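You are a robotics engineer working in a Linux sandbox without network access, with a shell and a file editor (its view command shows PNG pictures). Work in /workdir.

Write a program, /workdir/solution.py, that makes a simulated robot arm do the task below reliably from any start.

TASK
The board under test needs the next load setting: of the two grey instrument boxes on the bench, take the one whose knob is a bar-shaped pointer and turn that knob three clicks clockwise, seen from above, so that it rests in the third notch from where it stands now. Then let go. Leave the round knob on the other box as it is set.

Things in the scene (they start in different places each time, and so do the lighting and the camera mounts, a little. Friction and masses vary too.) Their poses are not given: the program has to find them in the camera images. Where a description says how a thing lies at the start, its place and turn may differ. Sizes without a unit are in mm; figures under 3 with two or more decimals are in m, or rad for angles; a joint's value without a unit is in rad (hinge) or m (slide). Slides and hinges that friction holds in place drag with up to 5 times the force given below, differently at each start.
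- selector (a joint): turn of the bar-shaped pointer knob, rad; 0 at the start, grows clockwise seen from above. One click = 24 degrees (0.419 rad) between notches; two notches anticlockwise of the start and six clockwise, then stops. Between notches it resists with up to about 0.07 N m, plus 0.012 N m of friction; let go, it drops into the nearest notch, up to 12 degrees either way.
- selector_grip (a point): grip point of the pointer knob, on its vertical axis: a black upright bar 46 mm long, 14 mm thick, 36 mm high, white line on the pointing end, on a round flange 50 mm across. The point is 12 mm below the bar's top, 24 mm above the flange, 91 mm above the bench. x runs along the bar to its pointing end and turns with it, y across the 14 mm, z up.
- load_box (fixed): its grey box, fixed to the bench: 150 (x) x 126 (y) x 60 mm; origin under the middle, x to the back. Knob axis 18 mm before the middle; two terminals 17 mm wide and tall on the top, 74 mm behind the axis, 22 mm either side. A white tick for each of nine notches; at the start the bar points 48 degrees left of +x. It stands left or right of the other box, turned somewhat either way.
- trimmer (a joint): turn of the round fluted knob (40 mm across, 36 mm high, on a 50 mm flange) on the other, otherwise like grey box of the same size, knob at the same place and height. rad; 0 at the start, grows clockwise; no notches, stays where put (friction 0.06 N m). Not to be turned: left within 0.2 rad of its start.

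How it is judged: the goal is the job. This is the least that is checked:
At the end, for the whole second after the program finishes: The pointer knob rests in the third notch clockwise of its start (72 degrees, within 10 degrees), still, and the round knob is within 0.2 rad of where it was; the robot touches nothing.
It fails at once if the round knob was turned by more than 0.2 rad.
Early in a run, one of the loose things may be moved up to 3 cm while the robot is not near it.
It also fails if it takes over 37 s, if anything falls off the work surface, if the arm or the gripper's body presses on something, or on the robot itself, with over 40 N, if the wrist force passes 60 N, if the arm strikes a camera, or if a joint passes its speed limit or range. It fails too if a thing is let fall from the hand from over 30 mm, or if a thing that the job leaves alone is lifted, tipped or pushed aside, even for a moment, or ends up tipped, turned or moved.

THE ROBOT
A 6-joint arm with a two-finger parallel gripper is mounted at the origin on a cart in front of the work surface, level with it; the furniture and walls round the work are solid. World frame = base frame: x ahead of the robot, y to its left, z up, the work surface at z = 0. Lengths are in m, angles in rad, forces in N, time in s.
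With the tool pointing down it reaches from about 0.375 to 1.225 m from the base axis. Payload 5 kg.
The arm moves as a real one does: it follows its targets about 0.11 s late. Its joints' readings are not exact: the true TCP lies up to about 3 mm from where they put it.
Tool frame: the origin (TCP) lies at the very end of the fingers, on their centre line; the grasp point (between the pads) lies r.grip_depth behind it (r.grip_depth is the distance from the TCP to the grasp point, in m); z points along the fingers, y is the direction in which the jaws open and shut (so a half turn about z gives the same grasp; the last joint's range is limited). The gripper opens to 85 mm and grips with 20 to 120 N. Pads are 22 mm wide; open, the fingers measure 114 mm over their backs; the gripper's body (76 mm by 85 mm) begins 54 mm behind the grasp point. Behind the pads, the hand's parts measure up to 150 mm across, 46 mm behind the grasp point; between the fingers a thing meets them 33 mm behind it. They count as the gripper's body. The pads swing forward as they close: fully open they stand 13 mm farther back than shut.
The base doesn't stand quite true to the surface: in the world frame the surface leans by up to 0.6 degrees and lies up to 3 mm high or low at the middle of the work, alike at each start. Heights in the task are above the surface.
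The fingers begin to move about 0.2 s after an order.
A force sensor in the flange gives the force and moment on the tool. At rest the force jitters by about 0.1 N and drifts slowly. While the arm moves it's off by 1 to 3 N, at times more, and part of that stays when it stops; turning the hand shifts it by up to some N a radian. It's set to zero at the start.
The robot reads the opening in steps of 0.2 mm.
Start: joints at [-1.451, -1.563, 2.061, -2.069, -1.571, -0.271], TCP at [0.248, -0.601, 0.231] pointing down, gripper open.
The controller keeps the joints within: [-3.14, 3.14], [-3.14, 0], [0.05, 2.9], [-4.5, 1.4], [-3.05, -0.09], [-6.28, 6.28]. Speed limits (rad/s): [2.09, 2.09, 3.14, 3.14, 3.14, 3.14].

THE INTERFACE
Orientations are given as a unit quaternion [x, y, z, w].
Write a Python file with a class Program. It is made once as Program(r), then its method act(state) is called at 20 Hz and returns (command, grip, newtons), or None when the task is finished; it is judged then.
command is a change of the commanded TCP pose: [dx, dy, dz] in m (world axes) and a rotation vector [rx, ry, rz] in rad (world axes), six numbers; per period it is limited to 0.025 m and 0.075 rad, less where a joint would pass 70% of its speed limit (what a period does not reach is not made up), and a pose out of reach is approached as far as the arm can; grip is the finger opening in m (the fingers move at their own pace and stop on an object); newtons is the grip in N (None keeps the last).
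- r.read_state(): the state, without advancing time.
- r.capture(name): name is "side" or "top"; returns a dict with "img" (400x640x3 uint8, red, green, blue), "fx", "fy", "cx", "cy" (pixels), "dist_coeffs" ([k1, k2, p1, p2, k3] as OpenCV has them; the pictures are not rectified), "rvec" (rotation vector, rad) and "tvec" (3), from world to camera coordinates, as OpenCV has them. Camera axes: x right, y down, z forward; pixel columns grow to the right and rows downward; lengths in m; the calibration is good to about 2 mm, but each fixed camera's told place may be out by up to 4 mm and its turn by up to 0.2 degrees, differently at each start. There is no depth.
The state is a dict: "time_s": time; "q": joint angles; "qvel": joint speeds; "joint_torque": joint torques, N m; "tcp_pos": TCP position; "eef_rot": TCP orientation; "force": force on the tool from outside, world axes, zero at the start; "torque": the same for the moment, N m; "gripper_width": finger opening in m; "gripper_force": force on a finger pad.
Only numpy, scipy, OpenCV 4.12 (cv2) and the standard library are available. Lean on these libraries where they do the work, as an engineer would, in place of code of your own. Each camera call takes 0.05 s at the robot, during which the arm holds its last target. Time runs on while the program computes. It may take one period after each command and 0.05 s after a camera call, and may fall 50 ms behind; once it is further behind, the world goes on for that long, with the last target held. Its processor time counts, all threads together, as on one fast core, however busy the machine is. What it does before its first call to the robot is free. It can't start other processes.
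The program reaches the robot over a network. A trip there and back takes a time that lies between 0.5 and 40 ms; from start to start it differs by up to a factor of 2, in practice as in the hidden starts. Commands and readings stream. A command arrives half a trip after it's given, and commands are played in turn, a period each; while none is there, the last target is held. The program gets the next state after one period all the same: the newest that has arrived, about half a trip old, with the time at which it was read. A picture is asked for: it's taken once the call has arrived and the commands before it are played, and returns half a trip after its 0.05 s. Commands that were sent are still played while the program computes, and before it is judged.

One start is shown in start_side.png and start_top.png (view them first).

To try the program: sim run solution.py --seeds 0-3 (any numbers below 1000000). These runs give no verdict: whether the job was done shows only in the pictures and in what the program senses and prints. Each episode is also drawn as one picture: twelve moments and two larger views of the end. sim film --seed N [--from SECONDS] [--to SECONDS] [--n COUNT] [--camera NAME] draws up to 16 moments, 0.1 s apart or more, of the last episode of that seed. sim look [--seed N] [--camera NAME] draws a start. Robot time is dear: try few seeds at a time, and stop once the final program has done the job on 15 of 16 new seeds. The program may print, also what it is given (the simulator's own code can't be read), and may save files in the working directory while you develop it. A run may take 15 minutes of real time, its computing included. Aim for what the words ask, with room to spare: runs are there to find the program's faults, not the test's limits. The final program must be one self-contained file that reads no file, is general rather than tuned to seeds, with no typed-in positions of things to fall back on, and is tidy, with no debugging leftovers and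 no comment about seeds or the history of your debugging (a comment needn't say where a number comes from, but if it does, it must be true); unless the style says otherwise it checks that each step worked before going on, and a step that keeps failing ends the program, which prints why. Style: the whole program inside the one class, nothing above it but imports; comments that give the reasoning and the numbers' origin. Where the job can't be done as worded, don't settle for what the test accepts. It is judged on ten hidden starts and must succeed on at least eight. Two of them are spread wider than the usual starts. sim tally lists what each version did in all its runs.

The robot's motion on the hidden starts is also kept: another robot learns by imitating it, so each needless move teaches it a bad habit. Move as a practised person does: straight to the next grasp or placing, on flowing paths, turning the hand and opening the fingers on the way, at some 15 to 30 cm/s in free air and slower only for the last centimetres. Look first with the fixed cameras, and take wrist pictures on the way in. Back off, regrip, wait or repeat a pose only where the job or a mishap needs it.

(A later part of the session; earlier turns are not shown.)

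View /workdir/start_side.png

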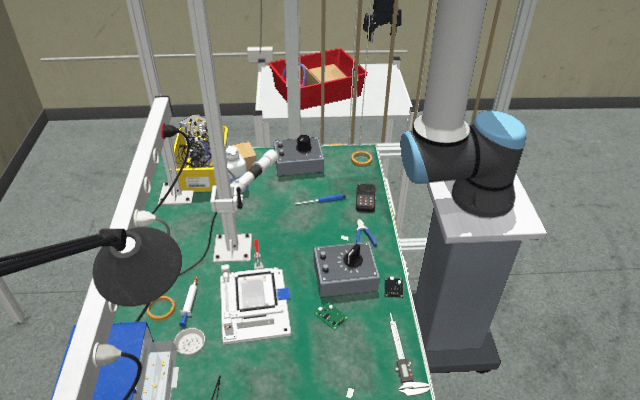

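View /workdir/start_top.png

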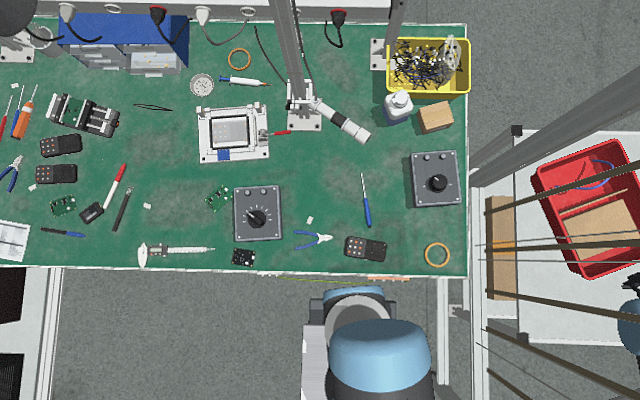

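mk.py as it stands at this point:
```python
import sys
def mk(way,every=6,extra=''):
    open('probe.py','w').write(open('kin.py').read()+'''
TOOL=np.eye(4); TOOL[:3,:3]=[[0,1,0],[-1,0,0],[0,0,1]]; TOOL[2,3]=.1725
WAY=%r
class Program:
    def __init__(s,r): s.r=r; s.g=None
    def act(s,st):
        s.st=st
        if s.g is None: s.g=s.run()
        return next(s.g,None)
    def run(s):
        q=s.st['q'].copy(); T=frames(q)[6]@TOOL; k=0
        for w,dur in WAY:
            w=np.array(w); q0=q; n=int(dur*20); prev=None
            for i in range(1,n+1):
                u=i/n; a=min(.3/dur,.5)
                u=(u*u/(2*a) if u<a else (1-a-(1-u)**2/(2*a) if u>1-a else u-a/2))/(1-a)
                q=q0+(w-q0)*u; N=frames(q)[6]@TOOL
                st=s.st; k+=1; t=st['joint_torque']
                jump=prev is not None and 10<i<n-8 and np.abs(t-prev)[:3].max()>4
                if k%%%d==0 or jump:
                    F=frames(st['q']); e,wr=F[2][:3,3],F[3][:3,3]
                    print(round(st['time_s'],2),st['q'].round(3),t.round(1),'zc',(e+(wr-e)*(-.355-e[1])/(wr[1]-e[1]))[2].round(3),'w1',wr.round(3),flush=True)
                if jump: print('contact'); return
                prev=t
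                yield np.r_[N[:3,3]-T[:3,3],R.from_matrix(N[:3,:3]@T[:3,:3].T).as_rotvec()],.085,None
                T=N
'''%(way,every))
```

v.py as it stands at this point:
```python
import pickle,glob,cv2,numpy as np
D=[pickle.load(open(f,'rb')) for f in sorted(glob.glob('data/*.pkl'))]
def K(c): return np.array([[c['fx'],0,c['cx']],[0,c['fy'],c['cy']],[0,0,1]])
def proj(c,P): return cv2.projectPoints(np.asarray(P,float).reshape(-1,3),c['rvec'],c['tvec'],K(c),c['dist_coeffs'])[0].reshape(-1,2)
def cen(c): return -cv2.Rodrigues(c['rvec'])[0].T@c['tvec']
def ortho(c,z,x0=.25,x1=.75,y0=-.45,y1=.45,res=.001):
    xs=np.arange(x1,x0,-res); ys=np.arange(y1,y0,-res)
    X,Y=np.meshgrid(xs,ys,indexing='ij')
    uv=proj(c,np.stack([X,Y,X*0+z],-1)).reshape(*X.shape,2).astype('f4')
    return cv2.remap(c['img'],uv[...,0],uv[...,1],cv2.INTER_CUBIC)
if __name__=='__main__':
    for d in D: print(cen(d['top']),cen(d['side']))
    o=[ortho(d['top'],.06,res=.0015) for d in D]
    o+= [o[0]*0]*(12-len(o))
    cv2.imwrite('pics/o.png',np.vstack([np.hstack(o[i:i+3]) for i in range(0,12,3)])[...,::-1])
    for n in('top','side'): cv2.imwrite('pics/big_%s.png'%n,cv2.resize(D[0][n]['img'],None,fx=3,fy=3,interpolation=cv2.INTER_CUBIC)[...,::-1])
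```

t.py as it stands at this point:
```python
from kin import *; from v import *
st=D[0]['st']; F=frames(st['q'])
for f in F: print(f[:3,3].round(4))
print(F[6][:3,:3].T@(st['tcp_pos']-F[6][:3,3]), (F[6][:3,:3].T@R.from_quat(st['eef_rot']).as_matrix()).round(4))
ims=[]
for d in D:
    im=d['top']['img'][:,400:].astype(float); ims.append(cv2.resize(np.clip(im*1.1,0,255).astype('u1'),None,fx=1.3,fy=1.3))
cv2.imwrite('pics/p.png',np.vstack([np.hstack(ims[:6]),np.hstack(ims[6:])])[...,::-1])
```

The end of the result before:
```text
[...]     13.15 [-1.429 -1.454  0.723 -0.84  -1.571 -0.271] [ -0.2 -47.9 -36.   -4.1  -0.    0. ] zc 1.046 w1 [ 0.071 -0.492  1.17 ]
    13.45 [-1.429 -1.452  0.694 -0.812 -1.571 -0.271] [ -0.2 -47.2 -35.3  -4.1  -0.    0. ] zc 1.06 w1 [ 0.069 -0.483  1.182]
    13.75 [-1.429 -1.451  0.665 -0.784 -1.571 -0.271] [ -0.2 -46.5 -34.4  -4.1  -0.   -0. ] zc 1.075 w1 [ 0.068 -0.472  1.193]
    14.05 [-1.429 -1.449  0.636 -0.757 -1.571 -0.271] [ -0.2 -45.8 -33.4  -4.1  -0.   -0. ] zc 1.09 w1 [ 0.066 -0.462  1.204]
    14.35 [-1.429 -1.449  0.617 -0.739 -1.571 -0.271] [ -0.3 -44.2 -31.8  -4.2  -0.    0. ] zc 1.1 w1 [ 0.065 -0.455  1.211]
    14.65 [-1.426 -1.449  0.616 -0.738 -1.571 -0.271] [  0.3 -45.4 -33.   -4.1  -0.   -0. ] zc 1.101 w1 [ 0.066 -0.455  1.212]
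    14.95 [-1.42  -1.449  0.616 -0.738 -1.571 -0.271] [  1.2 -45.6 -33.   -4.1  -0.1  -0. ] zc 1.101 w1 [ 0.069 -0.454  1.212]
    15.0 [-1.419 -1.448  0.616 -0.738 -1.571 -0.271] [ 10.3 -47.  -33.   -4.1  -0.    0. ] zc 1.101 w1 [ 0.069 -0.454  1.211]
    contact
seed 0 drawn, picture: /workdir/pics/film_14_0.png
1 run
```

```bash
cd /workdir; python -c "
from mk import mk
mk([([-1.432,-1.563,2.061,-2.069,-1.571,-.271],.6),([-1.435,-1.40,0.75,-1.8,-1.571,-.271],4),([-1.435,-1.24,0.25,-1.4,-1.571,-.271],2.5),([-1.435,-1.54,0.25,-1.4,-1.571,-.271],14)],every=10)"
sim run probe.py --seeds 0
```

```text
seed 0: ran (22.4 s)
  peaks (forces smoothed over 0.04 s; joint_speed as a share of its limit): {'wrist_N': 1.19, 'joint_speed': 0.11}
  printed:
    0.45 [-1.439 -1.563  2.061 -2.069 -1.571 -0.271] [ -1.2 -42.5 -41.3  -4.1  -0.    0. ] zc 0.601 w1 [ 0.066 -0.502  0.52 ]
    0.95 [-1.433 -1.558  2.023 -2.061 -1.571 -0.271] [ -0.6 -44.1 -47.   -4.3  -0.    0. ] zc 0.617 w1 [ 0.071 -0.514  0.537]
    1.45 [-1.433 -1.537  1.849 -2.025 -1.571 -0.271] [ -0.2 -48.7 -45.1  -4.3  -0.   -0. ] zc 0.684 w1 [ 0.078 -0.559  0.618]
    1.95 [-1.433 -1.515  1.672 -1.989 -1.571 -0.271] [ -0.2 -52.5 -46.8  -4.5   0.    0. ] zc 0.741 w1 [ 0.082 -0.593  0.703]
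    2.45 [-1.434 -1.493  1.495 -1.953 -1.571 -0.271] [ -0.2 -55.3 -47.4  -4.6   0.   -0. ] zc 0.791 w1 [ 0.085 -0.613  0.791]
    2.95 [-1.434 -1.471  1.318 -1.916 -1.571 -0.271] [ -0.2 -57.  -47.   -4.6   0.    0. ] zc 0.836 w1 [ 0.085 -0.62   0.878]
    3.45 [-1.435 -1.449  1.141 -1.88  -1.571 -0.271] [ -0.2 -57.6 -45.5  -4.5  -0.   -0. ] zc 0.879 w1 [ 0.084 -0.613  0.962]
    3.95 [-1.435 -1.427  0.964 -1.844 -1.571 -0.271] [ -0.3 -57.1 -43.   -4.4  -0.    0. ] zc 0.922 w1 [ 0.081 -0.593  1.043]
    4.45 [-1.435 -1.406  0.789 -1.808 -1.571 -0.271] [ -0.4 -53.1 -35.2  -4.1  -0.    0. ] zc 0.968 w1 [ 0.077 -0.562  1.116]
    4.95 [-1.436 -1.393  0.726 -1.78  -1.571 -0.271] [ -0.4 -54.8 -40.   -3.9  -0.   -0. ] zc 0.98 w1 [ 0.075 -0.552  1.137]
    5.45 [-1.436 -1.357  0.614 -1.691 -1.571 -0.271] [ -0.3 -56.6 -36.   -4.2  -0.   -0. ] zc 0.989 w1 [ 0.074 -0.546  1.166]
    5.95 [-1.436 -1.321  0.501 -1.6   -1.571 -0.271] [ -0.3 -57.8 -33.7  -4.2   0.   -0. ] zc 0.996 w1 [ 0.073 -0.536  1.192]
    6.45 [-1.436 -1.284  0.387 -1.509 -1.571 -0.271] [ -0.3 -58.7 -31.2  -4.2  -0.   -0. ] zc 1.001 w1 [ 0.071 -0.525  1.215]
    6.95 [-1.436 -1.249  0.274 -1.419 -1.571 -0.271] [ -0.3 -60.1 -26.8  -4.6  -0.   -0. ] zc 1.004 w1 [ 0.069 -0.511  1.235]
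    7.45 [-1.436 -1.243  0.249 -1.399 -1.571 -0.271] [ -0.2 -60.8 -28.1  -4.3  -0.   -0. ] zc 1.008 w1 [ 0.069 -0.505  1.24 ]
    7.95 [-1.436 -1.254  0.249 -1.399 -1.571 -0.271] [ -0.4 -58.2 -27.4  -4.3  -0.    0. ] zc 1.026 w1 [ 0.067 -0.493  1.245]
    8.45 [-1.436 -1.264  0.249 -1.399 -1.571 -0.271] [ -0.3 -56.7 -27.   -4.3   0.    0. ] zc 1.044 w1 [ 0.066 -0.482  1.25 ]
    8.95 [-1.436 -1.275  0.249 -1.399 -1.571 -0.271] [ -0.3 -55.3 -26.5  -4.3  -0.    0. ] zc 1.064 w1 [ 0.064 -0.47   1.256]
    9.45 [-1.436 -1.286  0.249 -1.399 -1.571 -0.271] [ -0.3 -53.9 -26.1  -4.2  -0.   -0. ] zc 1.084 w1 [ 0.062 -0.458  1.261]
    9.95 [-1.436 -1.297  0.249 -1.399 -1.57  -0.271] [ -0.3 -52.4 -25.7  -4.2  -0.   -0. ] zc 1.105 w1 [ 0.061 -0.447  1.266]
    10.45 [-1.436 -1.308  0.249 -1.399 -1.57  -0.271] [ -0.3 -51.  -25.3  -4.2  -0.    0. ] zc 1.127 w1 [ 0.059 -0.435  1.271]
    10.95 [-1.436 -1.319  0.249 -1.399 -1.57  -0.271] [ -0.2 -49.5 -24.8  -4.2  -0.   -0. ] zc 1.15 w1 [ 0.058 -0.423  1.275]
    11.45 [-1.436 -1.33   0.249 -1.399 -1.57  -0.271] [ -0.2 -48.1 -24.4  -4.1  -0.    0. ] zc 1.174 w1 [ 0.056 -0.411  1.28 ]
    11.95 [-1.436 -1.341  0.249 -1.399 -1.57  -0.271] [ -0.2 -46.6 -24.   -4.1  -0.   -0. ] zc 1.199 w1 [ 0.054 -0.399  1.285]
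    12.45 [-1.436 -1.352  0.249 -1.399 -1.57  -0.271] [ -0.2 -45.2 -23.5  -4.1  -0.    0. ] zc 1.225 w1 [ 0.053 -0.387  1.289]
    12.95 [-1.436 -1.363  0.249 -1.399 -1.57  -0.271] [ -0.2 -43.7 -23.1  -4.1   0.    0. ] zc 1.252 w1 [ 0.051 -0.375  1.293]
    13.45 [-1.436 -1.374  0.249 -1.399 -1.57  -0.271] [ -0.2 -42.2 -22.6  -4.1  -0.    0. ] zc 1.28 w1 [ 0.049 -0.363  1.297]
    13.95 [-1.436 -1.385  0.249 -1.399 -1.57  -0.271] [ -0.2 -40.7 -22.2  -4.   -0.    0. ] zc 1.31 w1 [ 0.048 -0.351  1.301]
    14.45 [-1.436 -1.396  0.249 -1.399 -1.57  -0.271] [ -0.2 -39.2 -21.8  -4.   -0.    0. ] zc 1.341 w1 [ 0.046 -0.339  1.305]
    14.95 [-1.436 -1.407  0.249 -1.399 -1.57  -0.271] [ -0.1 -37.7 -21.3  -4.   -0.   -0. ] zc 1.374 w1 [ 0.044 -0.326  1.309]
    15.45 [-1.436 -1.418  0.249 -1.399 -1.57  -0.271] [ -0.2 -36.2 -20.9  -4.   -0.   -0. ] zc 1.409 w1 [ 0.043 -0.314  1.312]
    15.95 [-1.436 -1.429  0.249 -1.399 -1.57  -0.271] [ -0.1 -34.7 -20.4  -4.   -0.    0. ] zc 1.445 w1 [ 0.041 -0.302  1.316]
    16.45 [-1.436 -1.44   0.249 -1.399 -1.57  -0.271] [ -0.1 -33.2 -19.9  -3.9  -0.   -0. ] zc 1.484 w1 [ 0.039 -0.29   1.319]
    16.95 [-1.436 -1.451  0.249 -1.399 -1.57  -0.271] [ -0.1 -31.7 -19.5  -3.9  -0.    0. ] zc 1.525 w1 [ 0.038 -0.277  1.322]
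    17.45 [-1.436 -1.462  0.249 -1.399 -1.57  -0.271] [ -0.1 -30.2 -19.   -3.8  -0.    0. ] zc 1.568 w1 [ 0.036 -0.265  1.325]
    17.95 [-1.436 -1.473  0.249 -1.399 -1.57  -0.271] [ -0.1 -28.7 -18.5  -3.8  -0.    0. ] zc 1.614 w1 [ 0.034 -0.252  1.328]
    18.45 [-1.436 -1.483  0.249 -1.399 -1.57  -0.271] [ -0.1 -27.1 -18.1  -3.8  -0.    0. ] zc 1.663 w1 [ 0.032 -0.24   1.331]
    18.95 [-1.436 -1.494  0.249 -1.399 -1.57  -0.271] [ -0.1 -25.6 -17.6  -3.8  -0.    0. ] zc 1.715 w1 [ 0.031 -0.227  1.333]
    19.45 [-1.436 -1.505  0.249 -1.399 -1.57  -0.271] [ -0.  -24.1 -17.1  -3.8  -0.   -0. ] zc 1.77 w1 [ 0.029 -0.215  1.336]
    19.95 [-1.436 -1.516  0.249 -1.399 -1.57  -0.271] [ -0.  -22.5 -16.7  -3.7  -0.    0. ] zc 1.83 w1 [ 0.027 -0.202  1.338]
    20.45 [-1.436 -1.527  0.249 -1.399 -1.57  -0.271] [ -0.  -21.  -16.2  -3.7   0.    0. ] zc 1.894 w1 [ 0.026 -0.19   1.34 ]
    20.95 [-1.436 -1.538  0.249 -1.399 -1.57  -0.271] [ -0.1 -18.3 -15.4  -3.6  -0.    0. ] zc 1.962 w1 [ 0.024 -0.177  1.342]
seed 0 drawn, picture: /workdir/pics/film_15_0.png
1 run
```

```bash
cd /workdir; sed -i 's/max()>4/max()>(1.0 if dur>10 else 6)/' mk.py; python -c "
from mk import mk
mk([([-1.432,-1.563,2.061,-2.069,-1.571,-.271],.6),([-1.435,-1.40,0.75,-1.8,-1.571,-.271],3),([-1.435,-1.28,0.25,-1.4,-1.571,-.271],1.5),([-1.435,-1.374,0.25,-1.4,-1.571,-.271],1),([-1.435,-1.702,1.058,-1.88,-1.571,-.271],18)],every=20)"
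sim run probe.py --seeds 1
```

```bash
cd /workdir; cat > t.py <<'E'
from v import *
# rough hand-read poses (knob px in mosaic, yaw deg) just to look at the lid
P=[(0,110,213,0),(0,318,166,7),(1,386,138,43),(1,139,212,20),(4,163,157,-12),(6,125,190,13),(10,110,186,0),(10,388,201,0)]
out=[[],[]]
for i,u,v_,a in P:
    x=.75-v_*.0015;y=.45-u*.0015;a=np.radians(a)
    g=np.arange(.11,-.11,-.001);X,Y=np.meshgrid(g+.018,g,indexing='ij')
    W=np.stack([x+X*np.cos(a)-Y*np.sin(a),y+X*np.sin(a)+Y*np.cos(a),X*0+.06],-1)
    for k,n in enumerate(('top','side')):
        uv=proj(D[i][n],W).reshape(*X.shape,2).astype('f4')
        out[k].append(cv2.resize(cv2.remap(D[i][n]['img'],uv[...,0],uv[...,1],cv2.INTER_CUBIC),None,fx=2,fy=2))
cv2.imwrite('pics/p.png',np.vstack([np.hstack(out[0][:4]),np.hstack(out[1][:4]),np.hstack(out[0][4:]),np.hstack(out[1][4:])])[...,::-1])
E
python t.py
```

View /workdir/pics/p.png

```text
seed 1: ran (13.9 s)
  peaks (forces smoothed over 0.04 s; joint_speed as a share of its limit): {'wrist_N': 1.61, 'joint_speed': 0.15}
  printed:
    0.95 [-1.433 -1.557  2.009 -2.058 -1.571 -0.271] [ -0.7 -44.8 -49.1  -4.4  -0.    0. ] zc 0.623 w1 [ 0.072 -0.518  0.543]
    1.95 [-1.434 -1.497  1.528 -1.959 -1.571 -0.271] [ -0.2 -55.1 -47.5  -4.5  -0.    0. ] zc 0.782 w1 [ 0.084 -0.611  0.774]
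    2.95 [-1.435 -1.437  1.042 -1.86  -1.571 -0.271] [ -0.2 -57.6 -44.3  -4.5  -0.    0. ] zc 0.903 w1 [ 0.083 -0.604  1.008]
    3.95 [-1.436 -1.39   0.706 -1.764 -1.571 -0.271] [ -0.3 -56.  -41.8  -3.7  -0.    0. ] zc 0.986 w1 [ 0.075 -0.548  1.145]
    4.95 [-1.436 -1.292  0.295 -1.436 -1.571 -0.271] [ -0.3 -54.  -24.   -4.7  -0.   -0. ] zc 1.062 w1 [ 0.065 -0.475  1.25 ]
    5.95 [-1.436 -1.36   0.249 -1.399 -1.57  -0.271] [ -0.9 -37.4 -21.2  -3.9  -0.   -0. ] zc 1.244 w1 [ 0.051 -0.379  1.292]
    6.95 [-1.436 -1.386  0.277 -1.415 -1.57  -0.271] [ -0.2 -41.7 -23.2  -4.1  -0.   -0. ] zc 1.276 w1 [ 0.049 -0.364  1.295]
    7.95 [-1.436 -1.404  0.322 -1.443 -1.57  -0.271] [ -0.2 -41.  -24.2  -4.1   0.    0. ] zc 1.267 w1 [ 0.05  -0.367  1.289]
    8.95 [-1.436 -1.423  0.368 -1.47  -1.57  -0.271] [ -0.2 -40.2 -25.2  -4.1  -0.    0. ] zc 1.259 w1 [ 0.05  -0.369  1.284]
    9.95 [-1.436 -1.441  0.414 -1.497 -1.57  -0.271] [ -0.1 -39.4 -26.2  -4.1  -0.   -0. ] zc 1.25 w1 [ 0.05  -0.371  1.277]
    10.95 [-1.436 -1.46   0.46  -1.524 -1.57  -0.271] [ -0.1 -38.6 -27.2  -4.1  -0.    0. ] zc 1.242 w1 [ 0.051 -0.373  1.271]
    11.95 [-1.436 -1.478  0.505 -1.551 -1.57  -0.271] [ -0.2 -37.8 -28.1  -4.1  -0.   -0. ] zc 1.234 w1 [ 0.051 -0.375  1.263]
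    12.6 [-1.436 -1.49   0.535 -1.569 -1.57  -0.271] [  0.3 -36.3 -27.6  -4.1  -0.    0. ] zc 1.229 w1 [ 0.051 -0.376  1.258]
    contact
seed 1 drawn, picture: /workdir/pics/film_16_1.png
1 run
```

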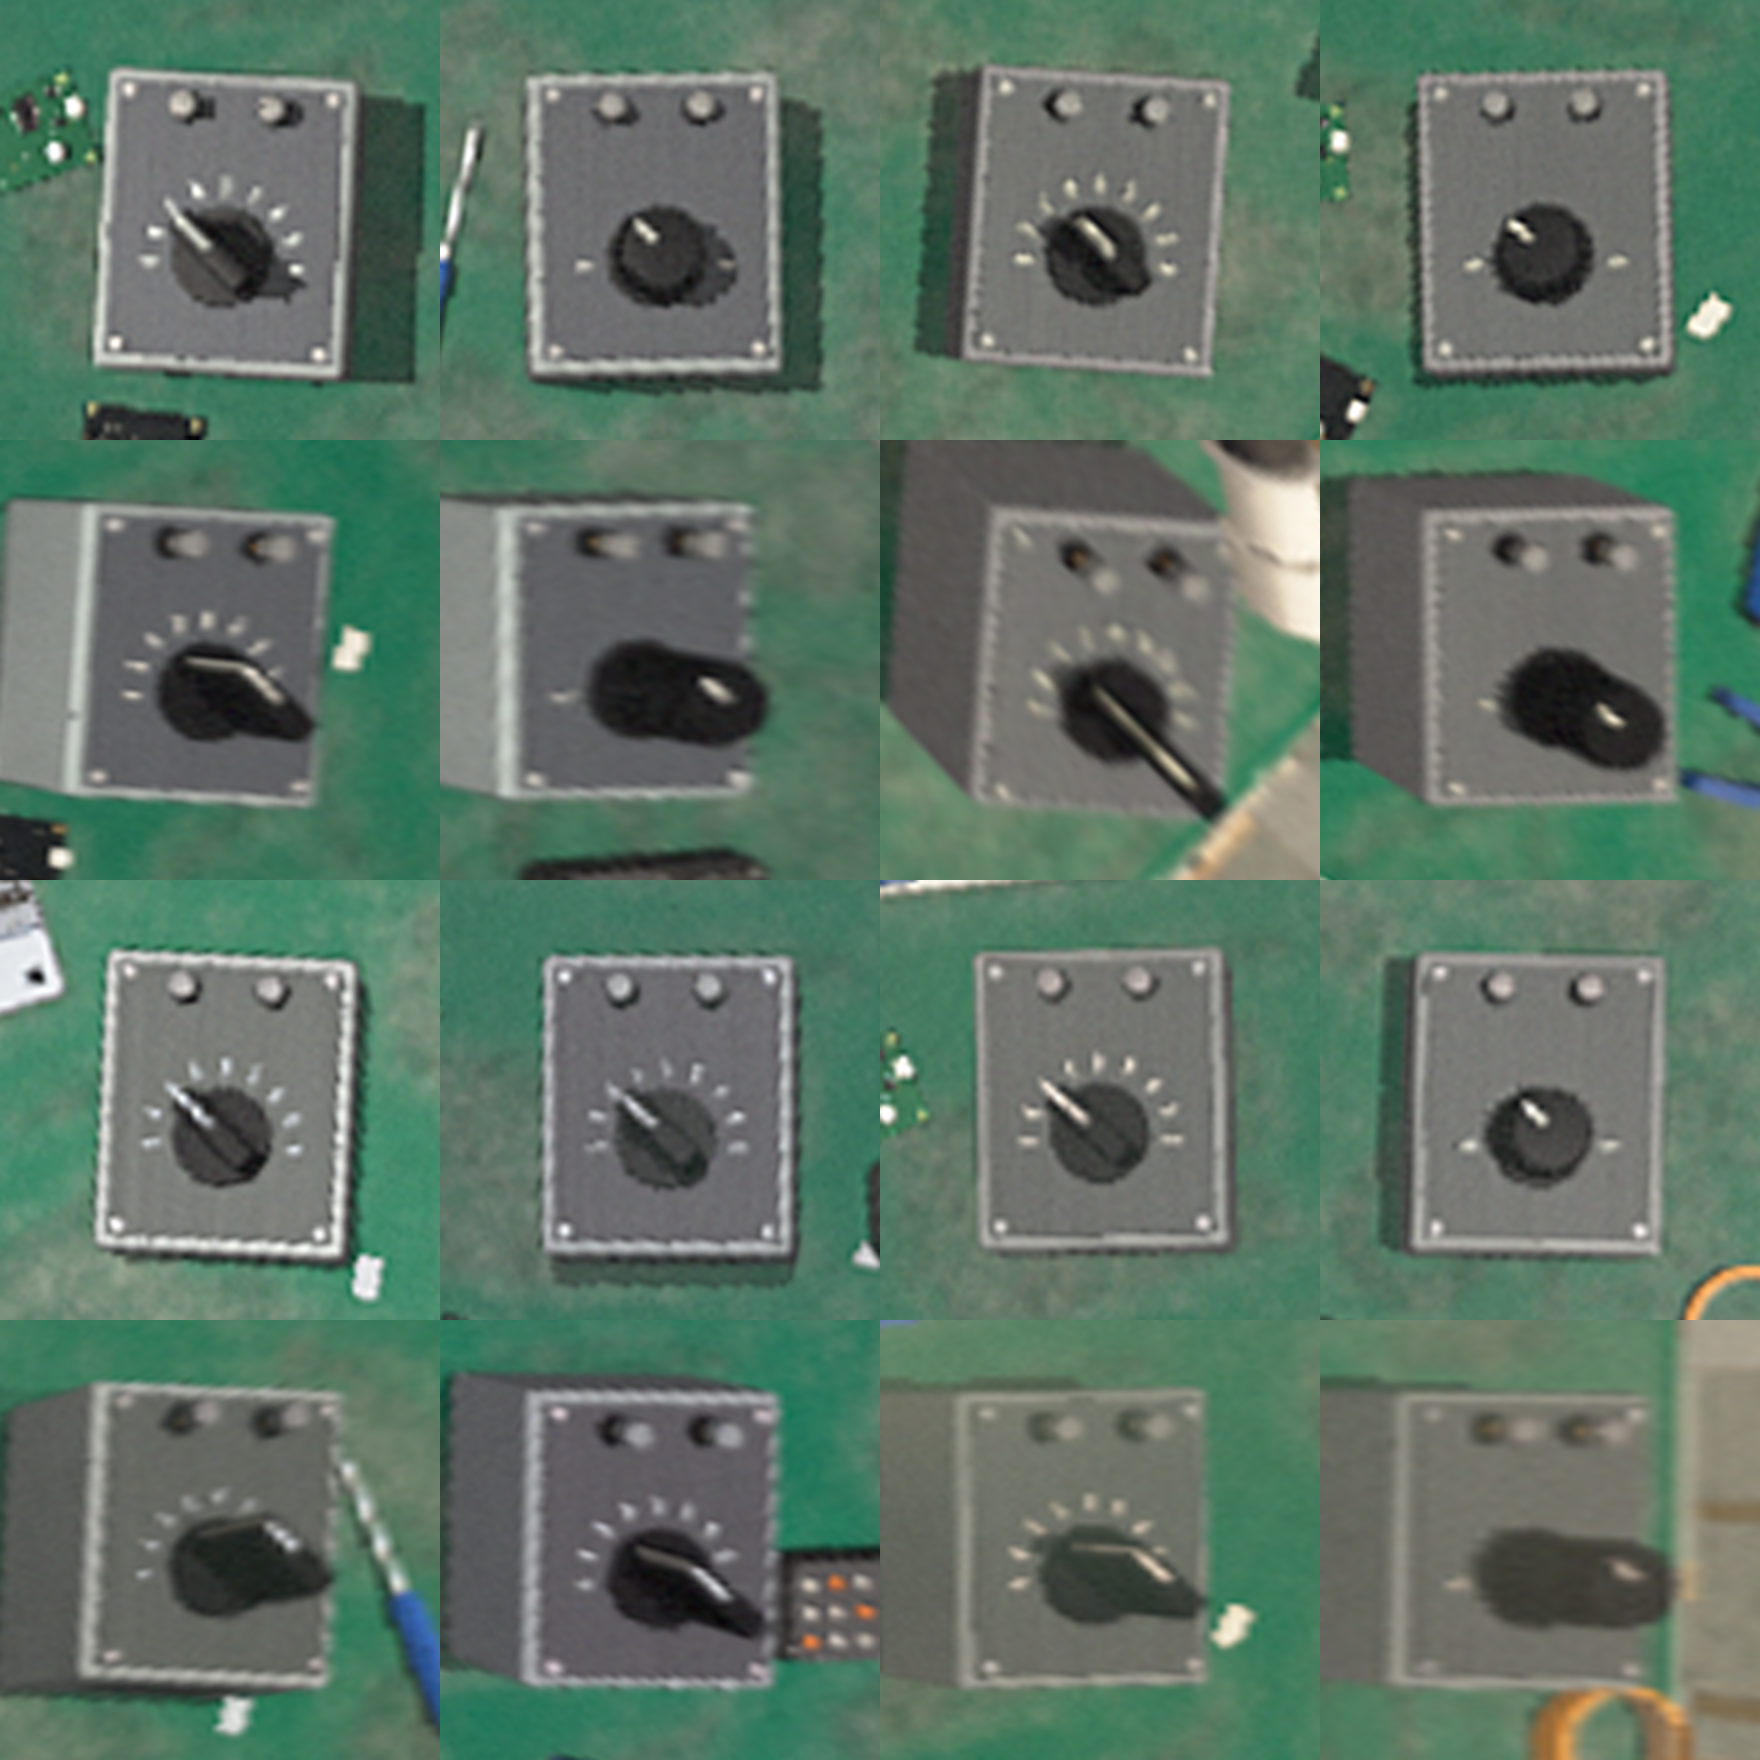

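```bash
cd /workdir; cat > solution.py <<'E'
import cv2
import numpy as np
from scipy.interpolate import BSpline
from scipy.spatial.transform import Rotation


class Program:
    """Turns the bar-shaped pointer knob three clicks clockwise.

    Look with both fixed cameras, bring the arm out over the guard and down on
    to the knob in one sweep, grip, turn, let go, and read the notch by camera.
    A box's pose is (x, y, yaw), with x, y on its knob's axis. Units: m, rad, N, s.
    """

    class Failure(Exception):
        """A step that did not work; the text says why."""

    DT = 0.05

    # Boxes and knobs, from the task's description.
    LID_Z, FLANGE_Z, KNOB_Z = 0.060, 0.067, 0.103
    BAR_THICKNESS = 0.014
    CLICK = np.radians(24)
    START_ANGLE = np.radians(48)        # of the bar, anticlockwise from the box's x
    NOTCHES = range(-2, 7)              # counted clockwise from the start
    CLICKS = 3

    # The fingertips stay 13 mm above the flange, twice the 3 + 3 mm by which
    # bench and arm may be out, and still cover the top 23 mm of the bar.
    GRIP_Z = FLANGE_Z + 0.013
    CLEAR_Z = KNOB_Z + 0.060            # from here up the side camera sees under the hand
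    OPENING = 0.046                     # 16 mm either side of the bar; cameras and arm err by less
    GRIP_FORCE = 20.0                   # on 22 mm pads some 0.4 N m; the knob needs 0.13 at most

    # Denavit-Hartenberg rows (d, a, alpha) of a UR10e, which reproduce this
    # arm's reported TCP to 0.5 mm; the last d includes the 172.5 mm gripper.
    DH = ((0.1807, 0.0, np.pi / 2), (0.0, -0.6127, 0.0), (0.0, -0.57155, 0.0),
          (0.17415, 0.0, np.pi / 2), (0.11985, 0.0, -np.pi / 2), (0.28905, 0.0, 0.0))

    # The arm is parked with its forearm between two bars of the guard that runs
    # along y = -0.36, and its hand outside. The wrist is too wide for the 0.10 m
    # gap, so the only way to the bench is over the top, which no camera sees.
    # Measured by touch: the forearm is free for base angles of -1.450 to -1.419,
    # and the bars end at z = 1.20, some 4 cm under the stretched arm's wrist.
    # Below are spline control points for joints 1 to 4.
    SLOT = -1.434
    OVER_GUARD = (
        (SLOT, -1.560, 2.03, -2.06),    # off the bar it rests against
        (SLOT, -1.530, 1.80, -2.00),    # up the gap, tipping the hand outwards
        (SLOT, -1.450, 1.10, -1.85),
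        (SLOT, -1.330, 0.45, -1.65),
        (SLOT, -1.290, 0.22, -1.58),    # stretched before the wrist nears the bars
        (SLOT, -1.380, 0.20, -1.52),    # wrist over the top
        (SLOT, -1.480, 0.22, -1.46),
        (-1.25, -1.600, 0.36, -1.45),   # hand over the top, wide of the top camera
        (-0.92, -1.760, 0.85, -1.55),
        (-0.72, -1.880, 1.45, -1.55),   # inside, and below that camera
    )

    PATCH = 200                         # side of a rectified lid picture, at 1 mm a pixel

    def __init__(self, r):
        self.r = r
        self.state = None
        self.target = None              # commanded TCP position and rotation
        self.opening = 0.085
        self.steps = self.job()

    def act(self, state):
        self.state = state
        try:
            return next(self.steps, None)
        except self.Failure as why:
            print("Stopped:", why)
            return None

    # ------------------------------------------------------------------ the job

    def job(self):
        self.target = self.state["tcp_pos"].copy(), Rotation.from_quat(self.state["eef_rot"])
        box, side_pose, height = self.locate()
        grip = np.array([box[0], box[1], self.GRIP_Z + height])
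        bar_yaw = box[2] + self.START_ANGLE
        print(f"Pointer knob at ({box[0]:.3f}, {box[1]:.3f}), box turned {np.degrees(box[2]):.0f} degrees.")

        yield from self.sweep_in(grip, bar_yaw)
        yield from self.take_hold()
        yield from self.turn(-self.CLICKS * self.CLICK)
        yield from self.let_go(self.CLEAR_Z + height)
        self.check_notch(side_pose)

    def sweep_in(self, grip, bar_yaw):
        """One unbroken move from the parked pose to open fingers astride the bar."""
        path = self.plan_sweep(self.state["q"], grip, bar_yaw)
        tare = self.state["force"]
        for q in path:
            position, rotation = self.forward(q)
            low = position[1] > -0.36 and position[2] < grip[2] + 0.5
            if low:
                self.opening = self.OPENING
            yield self.command(position, rotation)
            # Free motion reads up to some 10 N, mostly from turning the hand over.
            if np.linalg.norm(self.state["force"] - tare) > 20:
                yield from self.back_off()
                raise self.Failure("the hand met something on the way to the knob")
        yield from self.settle()
        if np.linalg.norm(self.state["tcp_pos"] - grip) > 0.003:
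            raise self.Failure("the hand did not reach the knob")

    def take_hold(self):
        """Close gently while yielding sideways, so that the bar centres the hand."""
        self.tare = self.state["force"].copy()
        held = 0
        for _ in range(60):
            # Fast down to 30 mm, short of where a finger can touch; then 30 mm/s.
            self.opening = max(min(self.opening, 0.030) - 0.0015, 0.0)
            yield self.command(self.target[0] + self.give_way(), self.target[1])
            held = held + 1 if self.holds_bar() else 0
            if held >= 3:
                self.opening = 0.0
                return
        width = self.state["gripper_width"]
        yield from self.let_go(self.CLEAR_Z)
        raise self.Failure(f"no hold on the 14 mm bar: the fingers stopped at {width * 1000:.1f} mm")

    def turn(self, angle):
        """Turn about the vertical, yielding sideways to stay on the knob's axis."""
        start = self.target[1]
        for share in self.ease(1.8):
            rotation = Rotation.from_rotvec([0, 0, angle * share]) * start
            yield self.command(self.target[0] + self.give_way(), rotation)
        for _ in range(20):
            yield self.command(self.target[0] + self.give_way(), self.target[1])
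            # Flat pads 14 mm apart leave the bar no other angle than the hand's.
            if self.angle_to_go() < np.radians(1) and self.holds_bar():
                return
        yield from self.let_go(self.CLEAR_Z)
        raise self.Failure("the bar did not follow the hand to the end of the turn")

    def let_go(self, height):
        """Open, and rise straight up as soon as the pads are off the bar."""
        self.opening = self.OPENING
        for _ in range(30):
            yield self.command(*self.target)
            if self.state["gripper_width"] > self.BAR_THICKNESS + 0.010:
                break
        else:
            raise self.Failure("the fingers did not open")
        start, rotation = self.target
        for share in self.ease(0.7):
            yield self.command(start + [0, 0, (height - start[2]) * share], rotation)
        yield from self.settle()

    def check_notch(self, side_pose):
        notch = self.read_notch(self.r.capture("side"), side_pose)
        if notch is None:
            print("Turned three clicks by the hand's angle; the side camera could not confirm it.")
        elif notch == self.CLICKS:
            print("Done: the side camera shows the pointer in the third notch.")
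        else:
            raise self.Failure(f"the side camera shows the pointer in notch {notch}")

    # ------------------------------------------------------------------- motion

    def command(self, position, rotation):
        """The change that takes the commanded pose to the given one."""
        step = np.r_[position - self.target[0], (rotation * self.target[1].inv()).as_rotvec()]
        self.target = position, rotation
        return step, self.opening, self.GRIP_FORCE

    def ease(self, seconds):
        """Shares from 0 to 1, one a period, starting and ending at rest."""
        u = np.linspace(0, 1, round(seconds / self.DT) + 1)[1:]
        return u * u * (3 - 2 * u)

    def settle(self):
        """Let the arm, which runs 0.11 s late, catch up with its target."""
        for _ in range(10):
            if np.linalg.norm(self.state["tcp_pos"] - self.target[0]) < 0.001:
                return
            yield self.command(*self.target)

    def back_off(self):
        yield self.command(self.state["tcp_pos"].copy(), self.target[1])

    def angle_to_go(self):
        return (self.target[1] * Rotation.from_quat(self.state["eef_rot"]).inv()).magnitude()

    def holds_bar(self):
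        return (abs(self.state["gripper_width"] - self.BAR_THICKNESS) < 0.003
                and self.state["gripper_force"] > 0.4 * self.GRIP_FORCE)

    def give_way(self):
        """A period's sideways step along the force on the hand."""
        force = (self.state["force"] - self.tare)[:2]
        size = np.linalg.norm(force)
        speed = min(0.0005 * max(size - 1.5, 0.0), 0.015)
        return np.r_[force / max(size, 1e-9) * speed * self.DT, 0.0]

    def forward(self, q):
        """TCP position and rotation for joint angles q."""
        frame = np.diag([-1.0, -1.0, 1.0, 1.0])     # the world is the DH base turned by half
        for (d, a, alpha), angle in zip(self.DH, q + [0, 0, 0, 0, 0, -np.pi / 2]):
            c, s, ca, sa = np.cos(angle), np.sin(angle), np.cos(alpha), np.sin(alpha)
            frame = frame @ [[c, -s * ca, s * sa, a * c], [s, c * ca, -c * sa, a * s],
                             [0, sa, ca, d], [0, 0, 0, 1]]
        return frame[:3, 3], Rotation.from_matrix(frame[:3, :3])

    def inverse(self, position, yaw):
        """Elbow-up joint angles with the tool pointing down and its x axis at yaw."""
        (shoulder, _, _), (_, upper, _), (_, fore, _), (offset, _, _), (wrist, _, _), (tool, _, _) = self.DH
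        x, y, z = position
        out = np.sqrt(x * x + y * y - offset ** 2)
        q1 = np.arctan2(y, x) - np.arctan2(offset, out)
        out, up = out - wrist, z + tool - shoulder
        q3 = np.arccos((out ** 2 + up ** 2 - upper ** 2 - fore ** 2) / (2 * upper * fore))
        q2 = -np.arctan2(up, out) - np.arctan2(-fore * np.sin(q3), -upper - fore * np.cos(q3))
        return np.array([q1, q2, q3, -np.pi / 2 - q2 - q3, -np.pi / 2, q1 - yaw])

    def plan_sweep(self, q_start, grip, bar_yaw):
        """Joint angles, one set a period, over the guard and down on to the grip."""
        # Of the two grasps half a turn apart, take the one nearer the wrist's angle.
        yaw = bar_yaw + np.pi * round((self.inverse(grip, bar_yaw)[5] - q_start[5]) / np.pi)
        descent = [self.inverse(grip + [0, 0, dz], yaw) for dz in (0.30, 0.16, 0.09, 0.05, 0.02, 0.0)]
        # The hand turns to the bar's angle once it is past the guard.
        over = [np.r_[q, q_start[4:]] for q in self.OVER_GUARD]
        over[-1][5] = (q_start[5] + descent[0][5]) / 2
        points = np.array([q_start, *over, *descent])
        knots = np.r_[0, 0, 0, np.linspace(0, 1, len(points) - 2), 1, 1, 1]
        spline = BSpline(knots, points, 3)
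        u = np.linspace(0, 1, 400)
        q = spline(u)
        tcp = np.array([self.forward(each)[0] for each in q])

        # 0.29 m/s at the TCP, or less where a joint would pass 0.8 rad/s; both
        # keep every command inside the controller's limits for a period.
        length = np.linalg.norm(np.diff(tcp, axis=0), axis=1)
        along = np.r_[0, np.cumsum(length)]
        middle = (along[1:] + along[:-1]) / 2
        to_go = along[-1] - middle
        speed = np.minimum.reduce([
            np.full_like(length, 0.29),
            0.8 * length / np.abs(np.diff(q, axis=0)).max(axis=1),
            np.sqrt(2 * 0.5 * middle),                              # start at 0.5 m/s^2
            np.sqrt(0.06 ** 2 + 2 * 0.5 * np.maximum(to_go - 0.03, 0)),  # 6 cm/s for the last 3 cm
            np.sqrt(2 * 0.3 * to_go)])
        time = np.r_[0, np.cumsum(length / speed)]
        return spline(np.interp(np.arange(self.DT, time[-1] + self.DT, self.DT), time, u))

    # ------------------------------------------------------------------- vision

    def locate(self):
        """Pose of the pointer's box, the same as the side camera has it, and the bench's height."""
        for _ in range(3):
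            top, side = self.r.capture("top"), self.r.capture("side")
            pose = self.find_pointer_box(top)
            if pose is not None:
                break
        else:
            raise self.Failure("the top camera shows no box with a bar-shaped knob")
        side_pose, match = self.fit_lid(side, pose)
        if match < 0.4 or np.linalg.norm(side_pose[:2] - pose[:2]) > 0.025:
            return pose, pose, 0.0

        # The cameras err independently and about alike, so take the point nearest
        # to both lines of sight; the lid's known height counts a little more.
        rows, values = [np.array([[0, 0, 1.5]])], [[1.5 * self.LID_Z]]
        for camera, seen in ((top, pose), (side, side_pose)):
            point = np.r_[seen[:2], self.LID_Z]
            ray = point - self.centre(camera)
            across = np.eye(3) - np.outer(ray, ray) / (ray @ ray)
            rows.append(across)
            values.append(across @ point)
        x, y, z = np.linalg.lstsq(np.vstack(rows), np.concatenate(values), rcond=None)[0]
        return np.array([x, y, pose[2]]), side_pose, z - self.LID_Z

    def find_pointer_box(self, top):
        """Of the lids in the picture, the one that best shows a bar and nine ticks."""
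        best, best_lead = None, 0.05
        for guess in self.lid_candidates(top):
            pose, match = self.fit_lid(top, guess)
            if match < 0.5:
                continue
            lead = self.likeness(top, pose, [0, None]) @ [1, -1]
            if lead > best_lead:
                best, best_lead = pose, lead
        return best

    def lid_candidates(self, top):
        """Rough poses of the four things most like a grey lid with a dark knob on the green mat."""
        step, size = 0.004, (220, 280)              # 0.88 by 1.12 m of bench before the robot
        origin = np.array([0.2, -0.5])
        plan = self.rectify(top, origin + step * np.moveaxis(np.indices(size), 0, -1))
        red, green, blue = cv2.split(cv2.GaussianBlur(plan, (0, 0), 0.7))
        grey = (red + green + blue) / 3
        colour = np.minimum(np.abs(green - (red + blue) / 2) / (grey + 10), 0.2)

        # Two templates about the knob's axis: no colour within the lid's outline,
        # and a dark disc on an even ground.
        half = 32
        u, v = (np.indices((2 * half + 1,) * 2) - half) * step
        radius = np.hypot(u, v)
        disc = np.where(radius < 0.024, -1 / np.sum(radius < 0.024), 0.0)
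        ring = (radius > 0.032) & (radius < 0.052)
        dark = cv2.filter2D(np.log(grey + 10), -1, disc + ring / ring.sum())
        yaws = np.radians(np.arange(-90, 91, 10))
        scores = []
        for yaw in yaws:
            x, y = u * np.cos(yaw) + v * np.sin(yaw) - 0.018, v * np.cos(yaw) - u * np.sin(yaw)
            outside = np.maximum(np.abs(x) - 0.075, np.abs(y) - 0.063)
            lid, surround = outside < 0, (outside > 0) & (outside < 0.016)
            scores.append(cv2.filter2D(colour, -1, surround / surround.sum() - lid / lid.sum()))
        score = np.clip(np.max(scores, axis=0), 0, None) * np.clip(dark, 0, 0.5)
        turn = np.argmax(scores, axis=0)
        for _ in range(4):
            i, j = np.unravel_index(score.argmax(), size)
            yield np.r_[origin + step * np.array([i, j]), yaws[turn[i, j]]]
            cv2.circle(score, (int(j), int(i)), 20, 0, -1)

    def fit_lid(self, camera, pose):
        """Align the drawn lid with the picture. Returns the pose and their correlation."""
        middle = np.full(2, self.PATCH / 2)
        match = 0.0
        # First the whole lid, blurred, to pull in from afar; then its fine marks alone.
        for blur, fine in ((4.0, False), (2.0, True), (1.0, True)):
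            drawn, lid, knob = self.draw(camera, pose, 0)
            seen = self.lid_picture(camera, pose)
            drawn, seen = (self.band(image, blur, 5.0 if fine else 15.0) for image in (drawn, seen))
            mask = lid & ~cv2.dilate(knob, np.ones((9, 9))) if fine else lid | knob
            try:
                match, warp = cv2.findTransformECC(
                    seen, drawn, np.eye(2, 3, dtype=np.float32), cv2.MOTION_EUCLIDEAN,
                    (cv2.TERM_CRITERIA_COUNT | cv2.TERM_CRITERIA_EPS, 20, 1e-3), mask, 1)
            except cv2.error:
                return pose, 0.0
            warp = cv2.invertAffineTransform(warp)
            shift = (warp @ np.r_[middle, 1] - middle) / 1000
            pose = pose + np.r_[self.spin(pose[2]) @ shift, np.arctan2(warp[1, 0], warp[0, 0])]
        return pose, match

    def read_notch(self, camera, guess):
        """The notch the bar stands in, or None if the picture does not tell."""
        pose, match = self.fit_lid(camera, guess)
        scores = self.likeness(camera, pose, self.NOTCHES)
        if match < 0.4 or scores.max() < 0.6:
            return None
        return self.NOTCHES[scores.argmax()]

    def likeness(self, camera, pose, notches):
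        """Correlation, round the knob, of the picture with a drawing for each notch."""
        seen = self.band(self.lid_picture(camera, pose), 0.5, 6.0)
        drawings = [self.draw(camera, pose, notch) for notch in notches]
        mask = np.bitwise_or.reduce([knob for _, _, knob in drawings])
        cv2.circle(mask, (self.PATCH // 2,) * 2, 45, 255, -1)
        return np.array([np.corrcoef(seen[mask > 0], self.band(drawn, 1.5, 6.0)[mask > 0])[0, 1]
                         for drawn, _, _ in drawings])

    def draw(self, camera, pose, notch):
        """The lid as lid_picture() should show it, with masks of the lid and the knob.

        notch is where the bar stands; None draws the round knob. Sizes are in mm
        from the knob's axis: the task's where it gives them, and for rim, screws,
        ticks and shades as measured in the cameras' pictures.
        """
        eye = (self.centre(camera) - [pose[0], pose[1], self.LID_Z]) * 1000
        eye[:2] = self.spin(-pose[2]) @ eye[:2]
        image = np.full((self.PATCH,) * 2, 110, np.uint8)
        lid, knob = np.zeros_like(image), np.zeros_like(image)

        def solid(outline, heights, shade, mask=None):
            # What stands above the lid appears pushed away from the camera.
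            points = np.vstack([eye[:2] + (outline - eye[:2]) * eye[2] / (eye[2] - h) for h in heights])
            hull = cv2.convexHull(np.round((points + self.PATCH / 2) * 16).astype(np.int32))
            cv2.fillConvexPoly(image, hull, shade, cv2.LINE_AA, 4)
            if mask is not None:
                cv2.fillConvexPoly(mask, hull, 255, cv2.LINE_8, 4)

        def block(x0, x1, half_width, angle=0.0):
            corners = [[x0, -half_width], [x1, -half_width], [x1, half_width], [x0, half_width]]
            return corners @ self.spin(angle).T

        def disc(radius, x=0, y=0):
            angles = np.linspace(0, 2 * np.pi, 24)
            return np.c_[x + radius * np.cos(angles), y + radius * np.sin(angles)]

        solid(block(-57, 93, 63), [0], 160, lid)
        solid(block(-53, 89, 59), [0], 110)
        for y in (-1, 1):
            for x in (-45, 81):
                solid(disc(2.5, x, 51 * y), [1], 220)
            solid(disc(7, 74, 22 * y), [0, 17], 80)
            solid(disc(6, 74, 22 * y), [17], 150)
        for tick in self.NOTCHES if notch is not None else (-2, 6):
            solid(block(32, 40, 0.6, self.START_ANGLE - tick * self.CLICK), [0], 230)
        flange, top = (self.FLANGE_Z - self.LID_Z) * 1000, (self.KNOB_Z - self.LID_Z) * 1000
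        solid(disc(25), [0, flange], 45, knob)
        if notch is None:
            solid(disc(20), [flange, top], 35, knob)
            solid(block(7, 18, 0.8, self.START_ANGLE), [top], 230)
        else:
            angle = self.START_ANGLE - notch * self.CLICK
            solid(block(-23, 23, 7, angle), [flange, top], 30, knob)
            solid(block(2, 22, 0.8, angle), [top], 230)
            if eye[:2] @ [np.cos(angle), np.sin(angle)] > 0:
                solid(block(22, 23, 0.6, angle), [flange, top], 130)
        return image.astype(np.float32), lid, knob

    def lid_picture(self, camera, pose):
        """Grey picture of the lid's plane round the knob: columns along the box's x, rows along y."""
        grid = (np.moveaxis(np.indices((self.PATCH,) * 2)[::-1], 0, -1) - self.PATCH / 2) / 1000
        return self.rectify(camera, pose[:2] + grid @ self.spin(pose[2]).T).mean(axis=2)

    def rectify(self, camera, xy):
        """The picture's colours at a grid of points in the plane of the lids."""
        rotation = Rotation.from_rotvec(camera["rvec"]).as_matrix()
        points = xy @ rotation[:, :2].T + rotation[:, 2] * self.LID_Z + camera["tvec"]
        u, v = points[..., 0] / points[..., 2], points[..., 1] / points[..., 2]
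        k1, k2, p1, p2, k3 = camera["dist_coeffs"]
        r2 = u * u + v * v
        radial = 1 + r2 * (k1 + r2 * (k2 + r2 * k3))
        columns = camera["cx"] + camera["fx"] * (u * radial + 2 * p1 * u * v + p2 * (r2 + 2 * u * u))
        rows = camera["cy"] + camera["fy"] * (v * radial + 2 * p2 * u * v + p1 * (r2 + 2 * v * v))
        return cv2.remap(camera["img"], columns.astype(np.float32), rows.astype(np.float32),
                         cv2.INTER_CUBIC).astype(np.float32)

    @staticmethod
    def band(image, fine, coarse):
        """Keep the detail between two scales, dropping noise and uneven light."""
        return cv2.GaussianBlur(image, (0, 0), fine) - cv2.GaussianBlur(image, (0, 0), coarse)

    @staticmethod
    def centre(camera):
        return -Rotation.from_rotvec(camera["rvec"]).inv().apply(camera["tvec"])

    @staticmethod
    def spin(angle):
        return np.array([[np.cos(angle), -np.sin(angle)], [np.sin(angle), np.cos(angle)]])
E
cat > tv.py <<'E'
from v import *; import time
from solution import Program
np.set_printoptions(precision=3,suppress=True,linewidth=200); cv2.setNumThreads(1)
class Rb:
    def capture(s,n): return s.d[n]
rb=Rb(); p=Program(rb); ims=[]
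for i,d in enumerate(D):
    rb.d=d; print('--',i)
    for g in p.lid_candidates(d['top']):
        q,m=p.fit_lid(d['top'],g); print('  ',g,q,round(m,2),p.likeness(d['top'],q,[0,None]) if m>0 else '')
    t=time.process_time(); b,s,h=p.locate(); t=time.process_time()-t
    q=p.find_pointer_box(d['top'])
    print(b,(s-q)*[1000,1000,57.3],round(p.fit_lid(d['side'],q)[1],2),round(h*1000,1),round(t,2),p.likeness(d['side'],s,p.NOTCHES))
    ims.append(np.vstack([np.hstack([p.lid_picture(d[n],x),p.draw(d[n],x,0)[0]]) for n,x in(('top',q),('side',s))]))
cv2.imwrite('pics/p.png',np.vstack([np.hstack(ims[i:i+4]) for i in (0,4,8)]))
q=D[0]['st']['q']; print(p.forward(q)[0],p.forward(q)[1].as_quat()); a,r=p.forward(p.inverse([.5,.1,.08],.3)); print(a,r.as_matrix())
E
python tv.py
```

View /workdir/pics/p.png

```text
-- 0
   [0.428 0.28  0.   ] [ 0.43   0.284 -0.055] 0.45 [0.84  0.572]
   [ 0.496 -0.024  0.175] [ 0.5   -0.024  0.134] 0.4 [0.581 0.764]
   [0.748 0.168 0.   ] [0.751 0.157 0.025] 0.12 [0.099 0.05 ]
   [1.076 0.328 1.571] [1.087 0.341 1.704] 0.1 [0.102 0.055]
Traceback (most recent call last):
  File "/workdir/tv.py", line 11, in <module>
    t=time.process_time(); b,s,h=p.locate(); t=time.process_time()-t
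                                 ~~~~~~~~^^
  File "/workdir/solution.py", line 260, in locate
    raise self.Failure("the top camera shows no box with a bar-shaped knob")
solution.Program.Failure: the top camera shows no box with a bar-shaped knob
```

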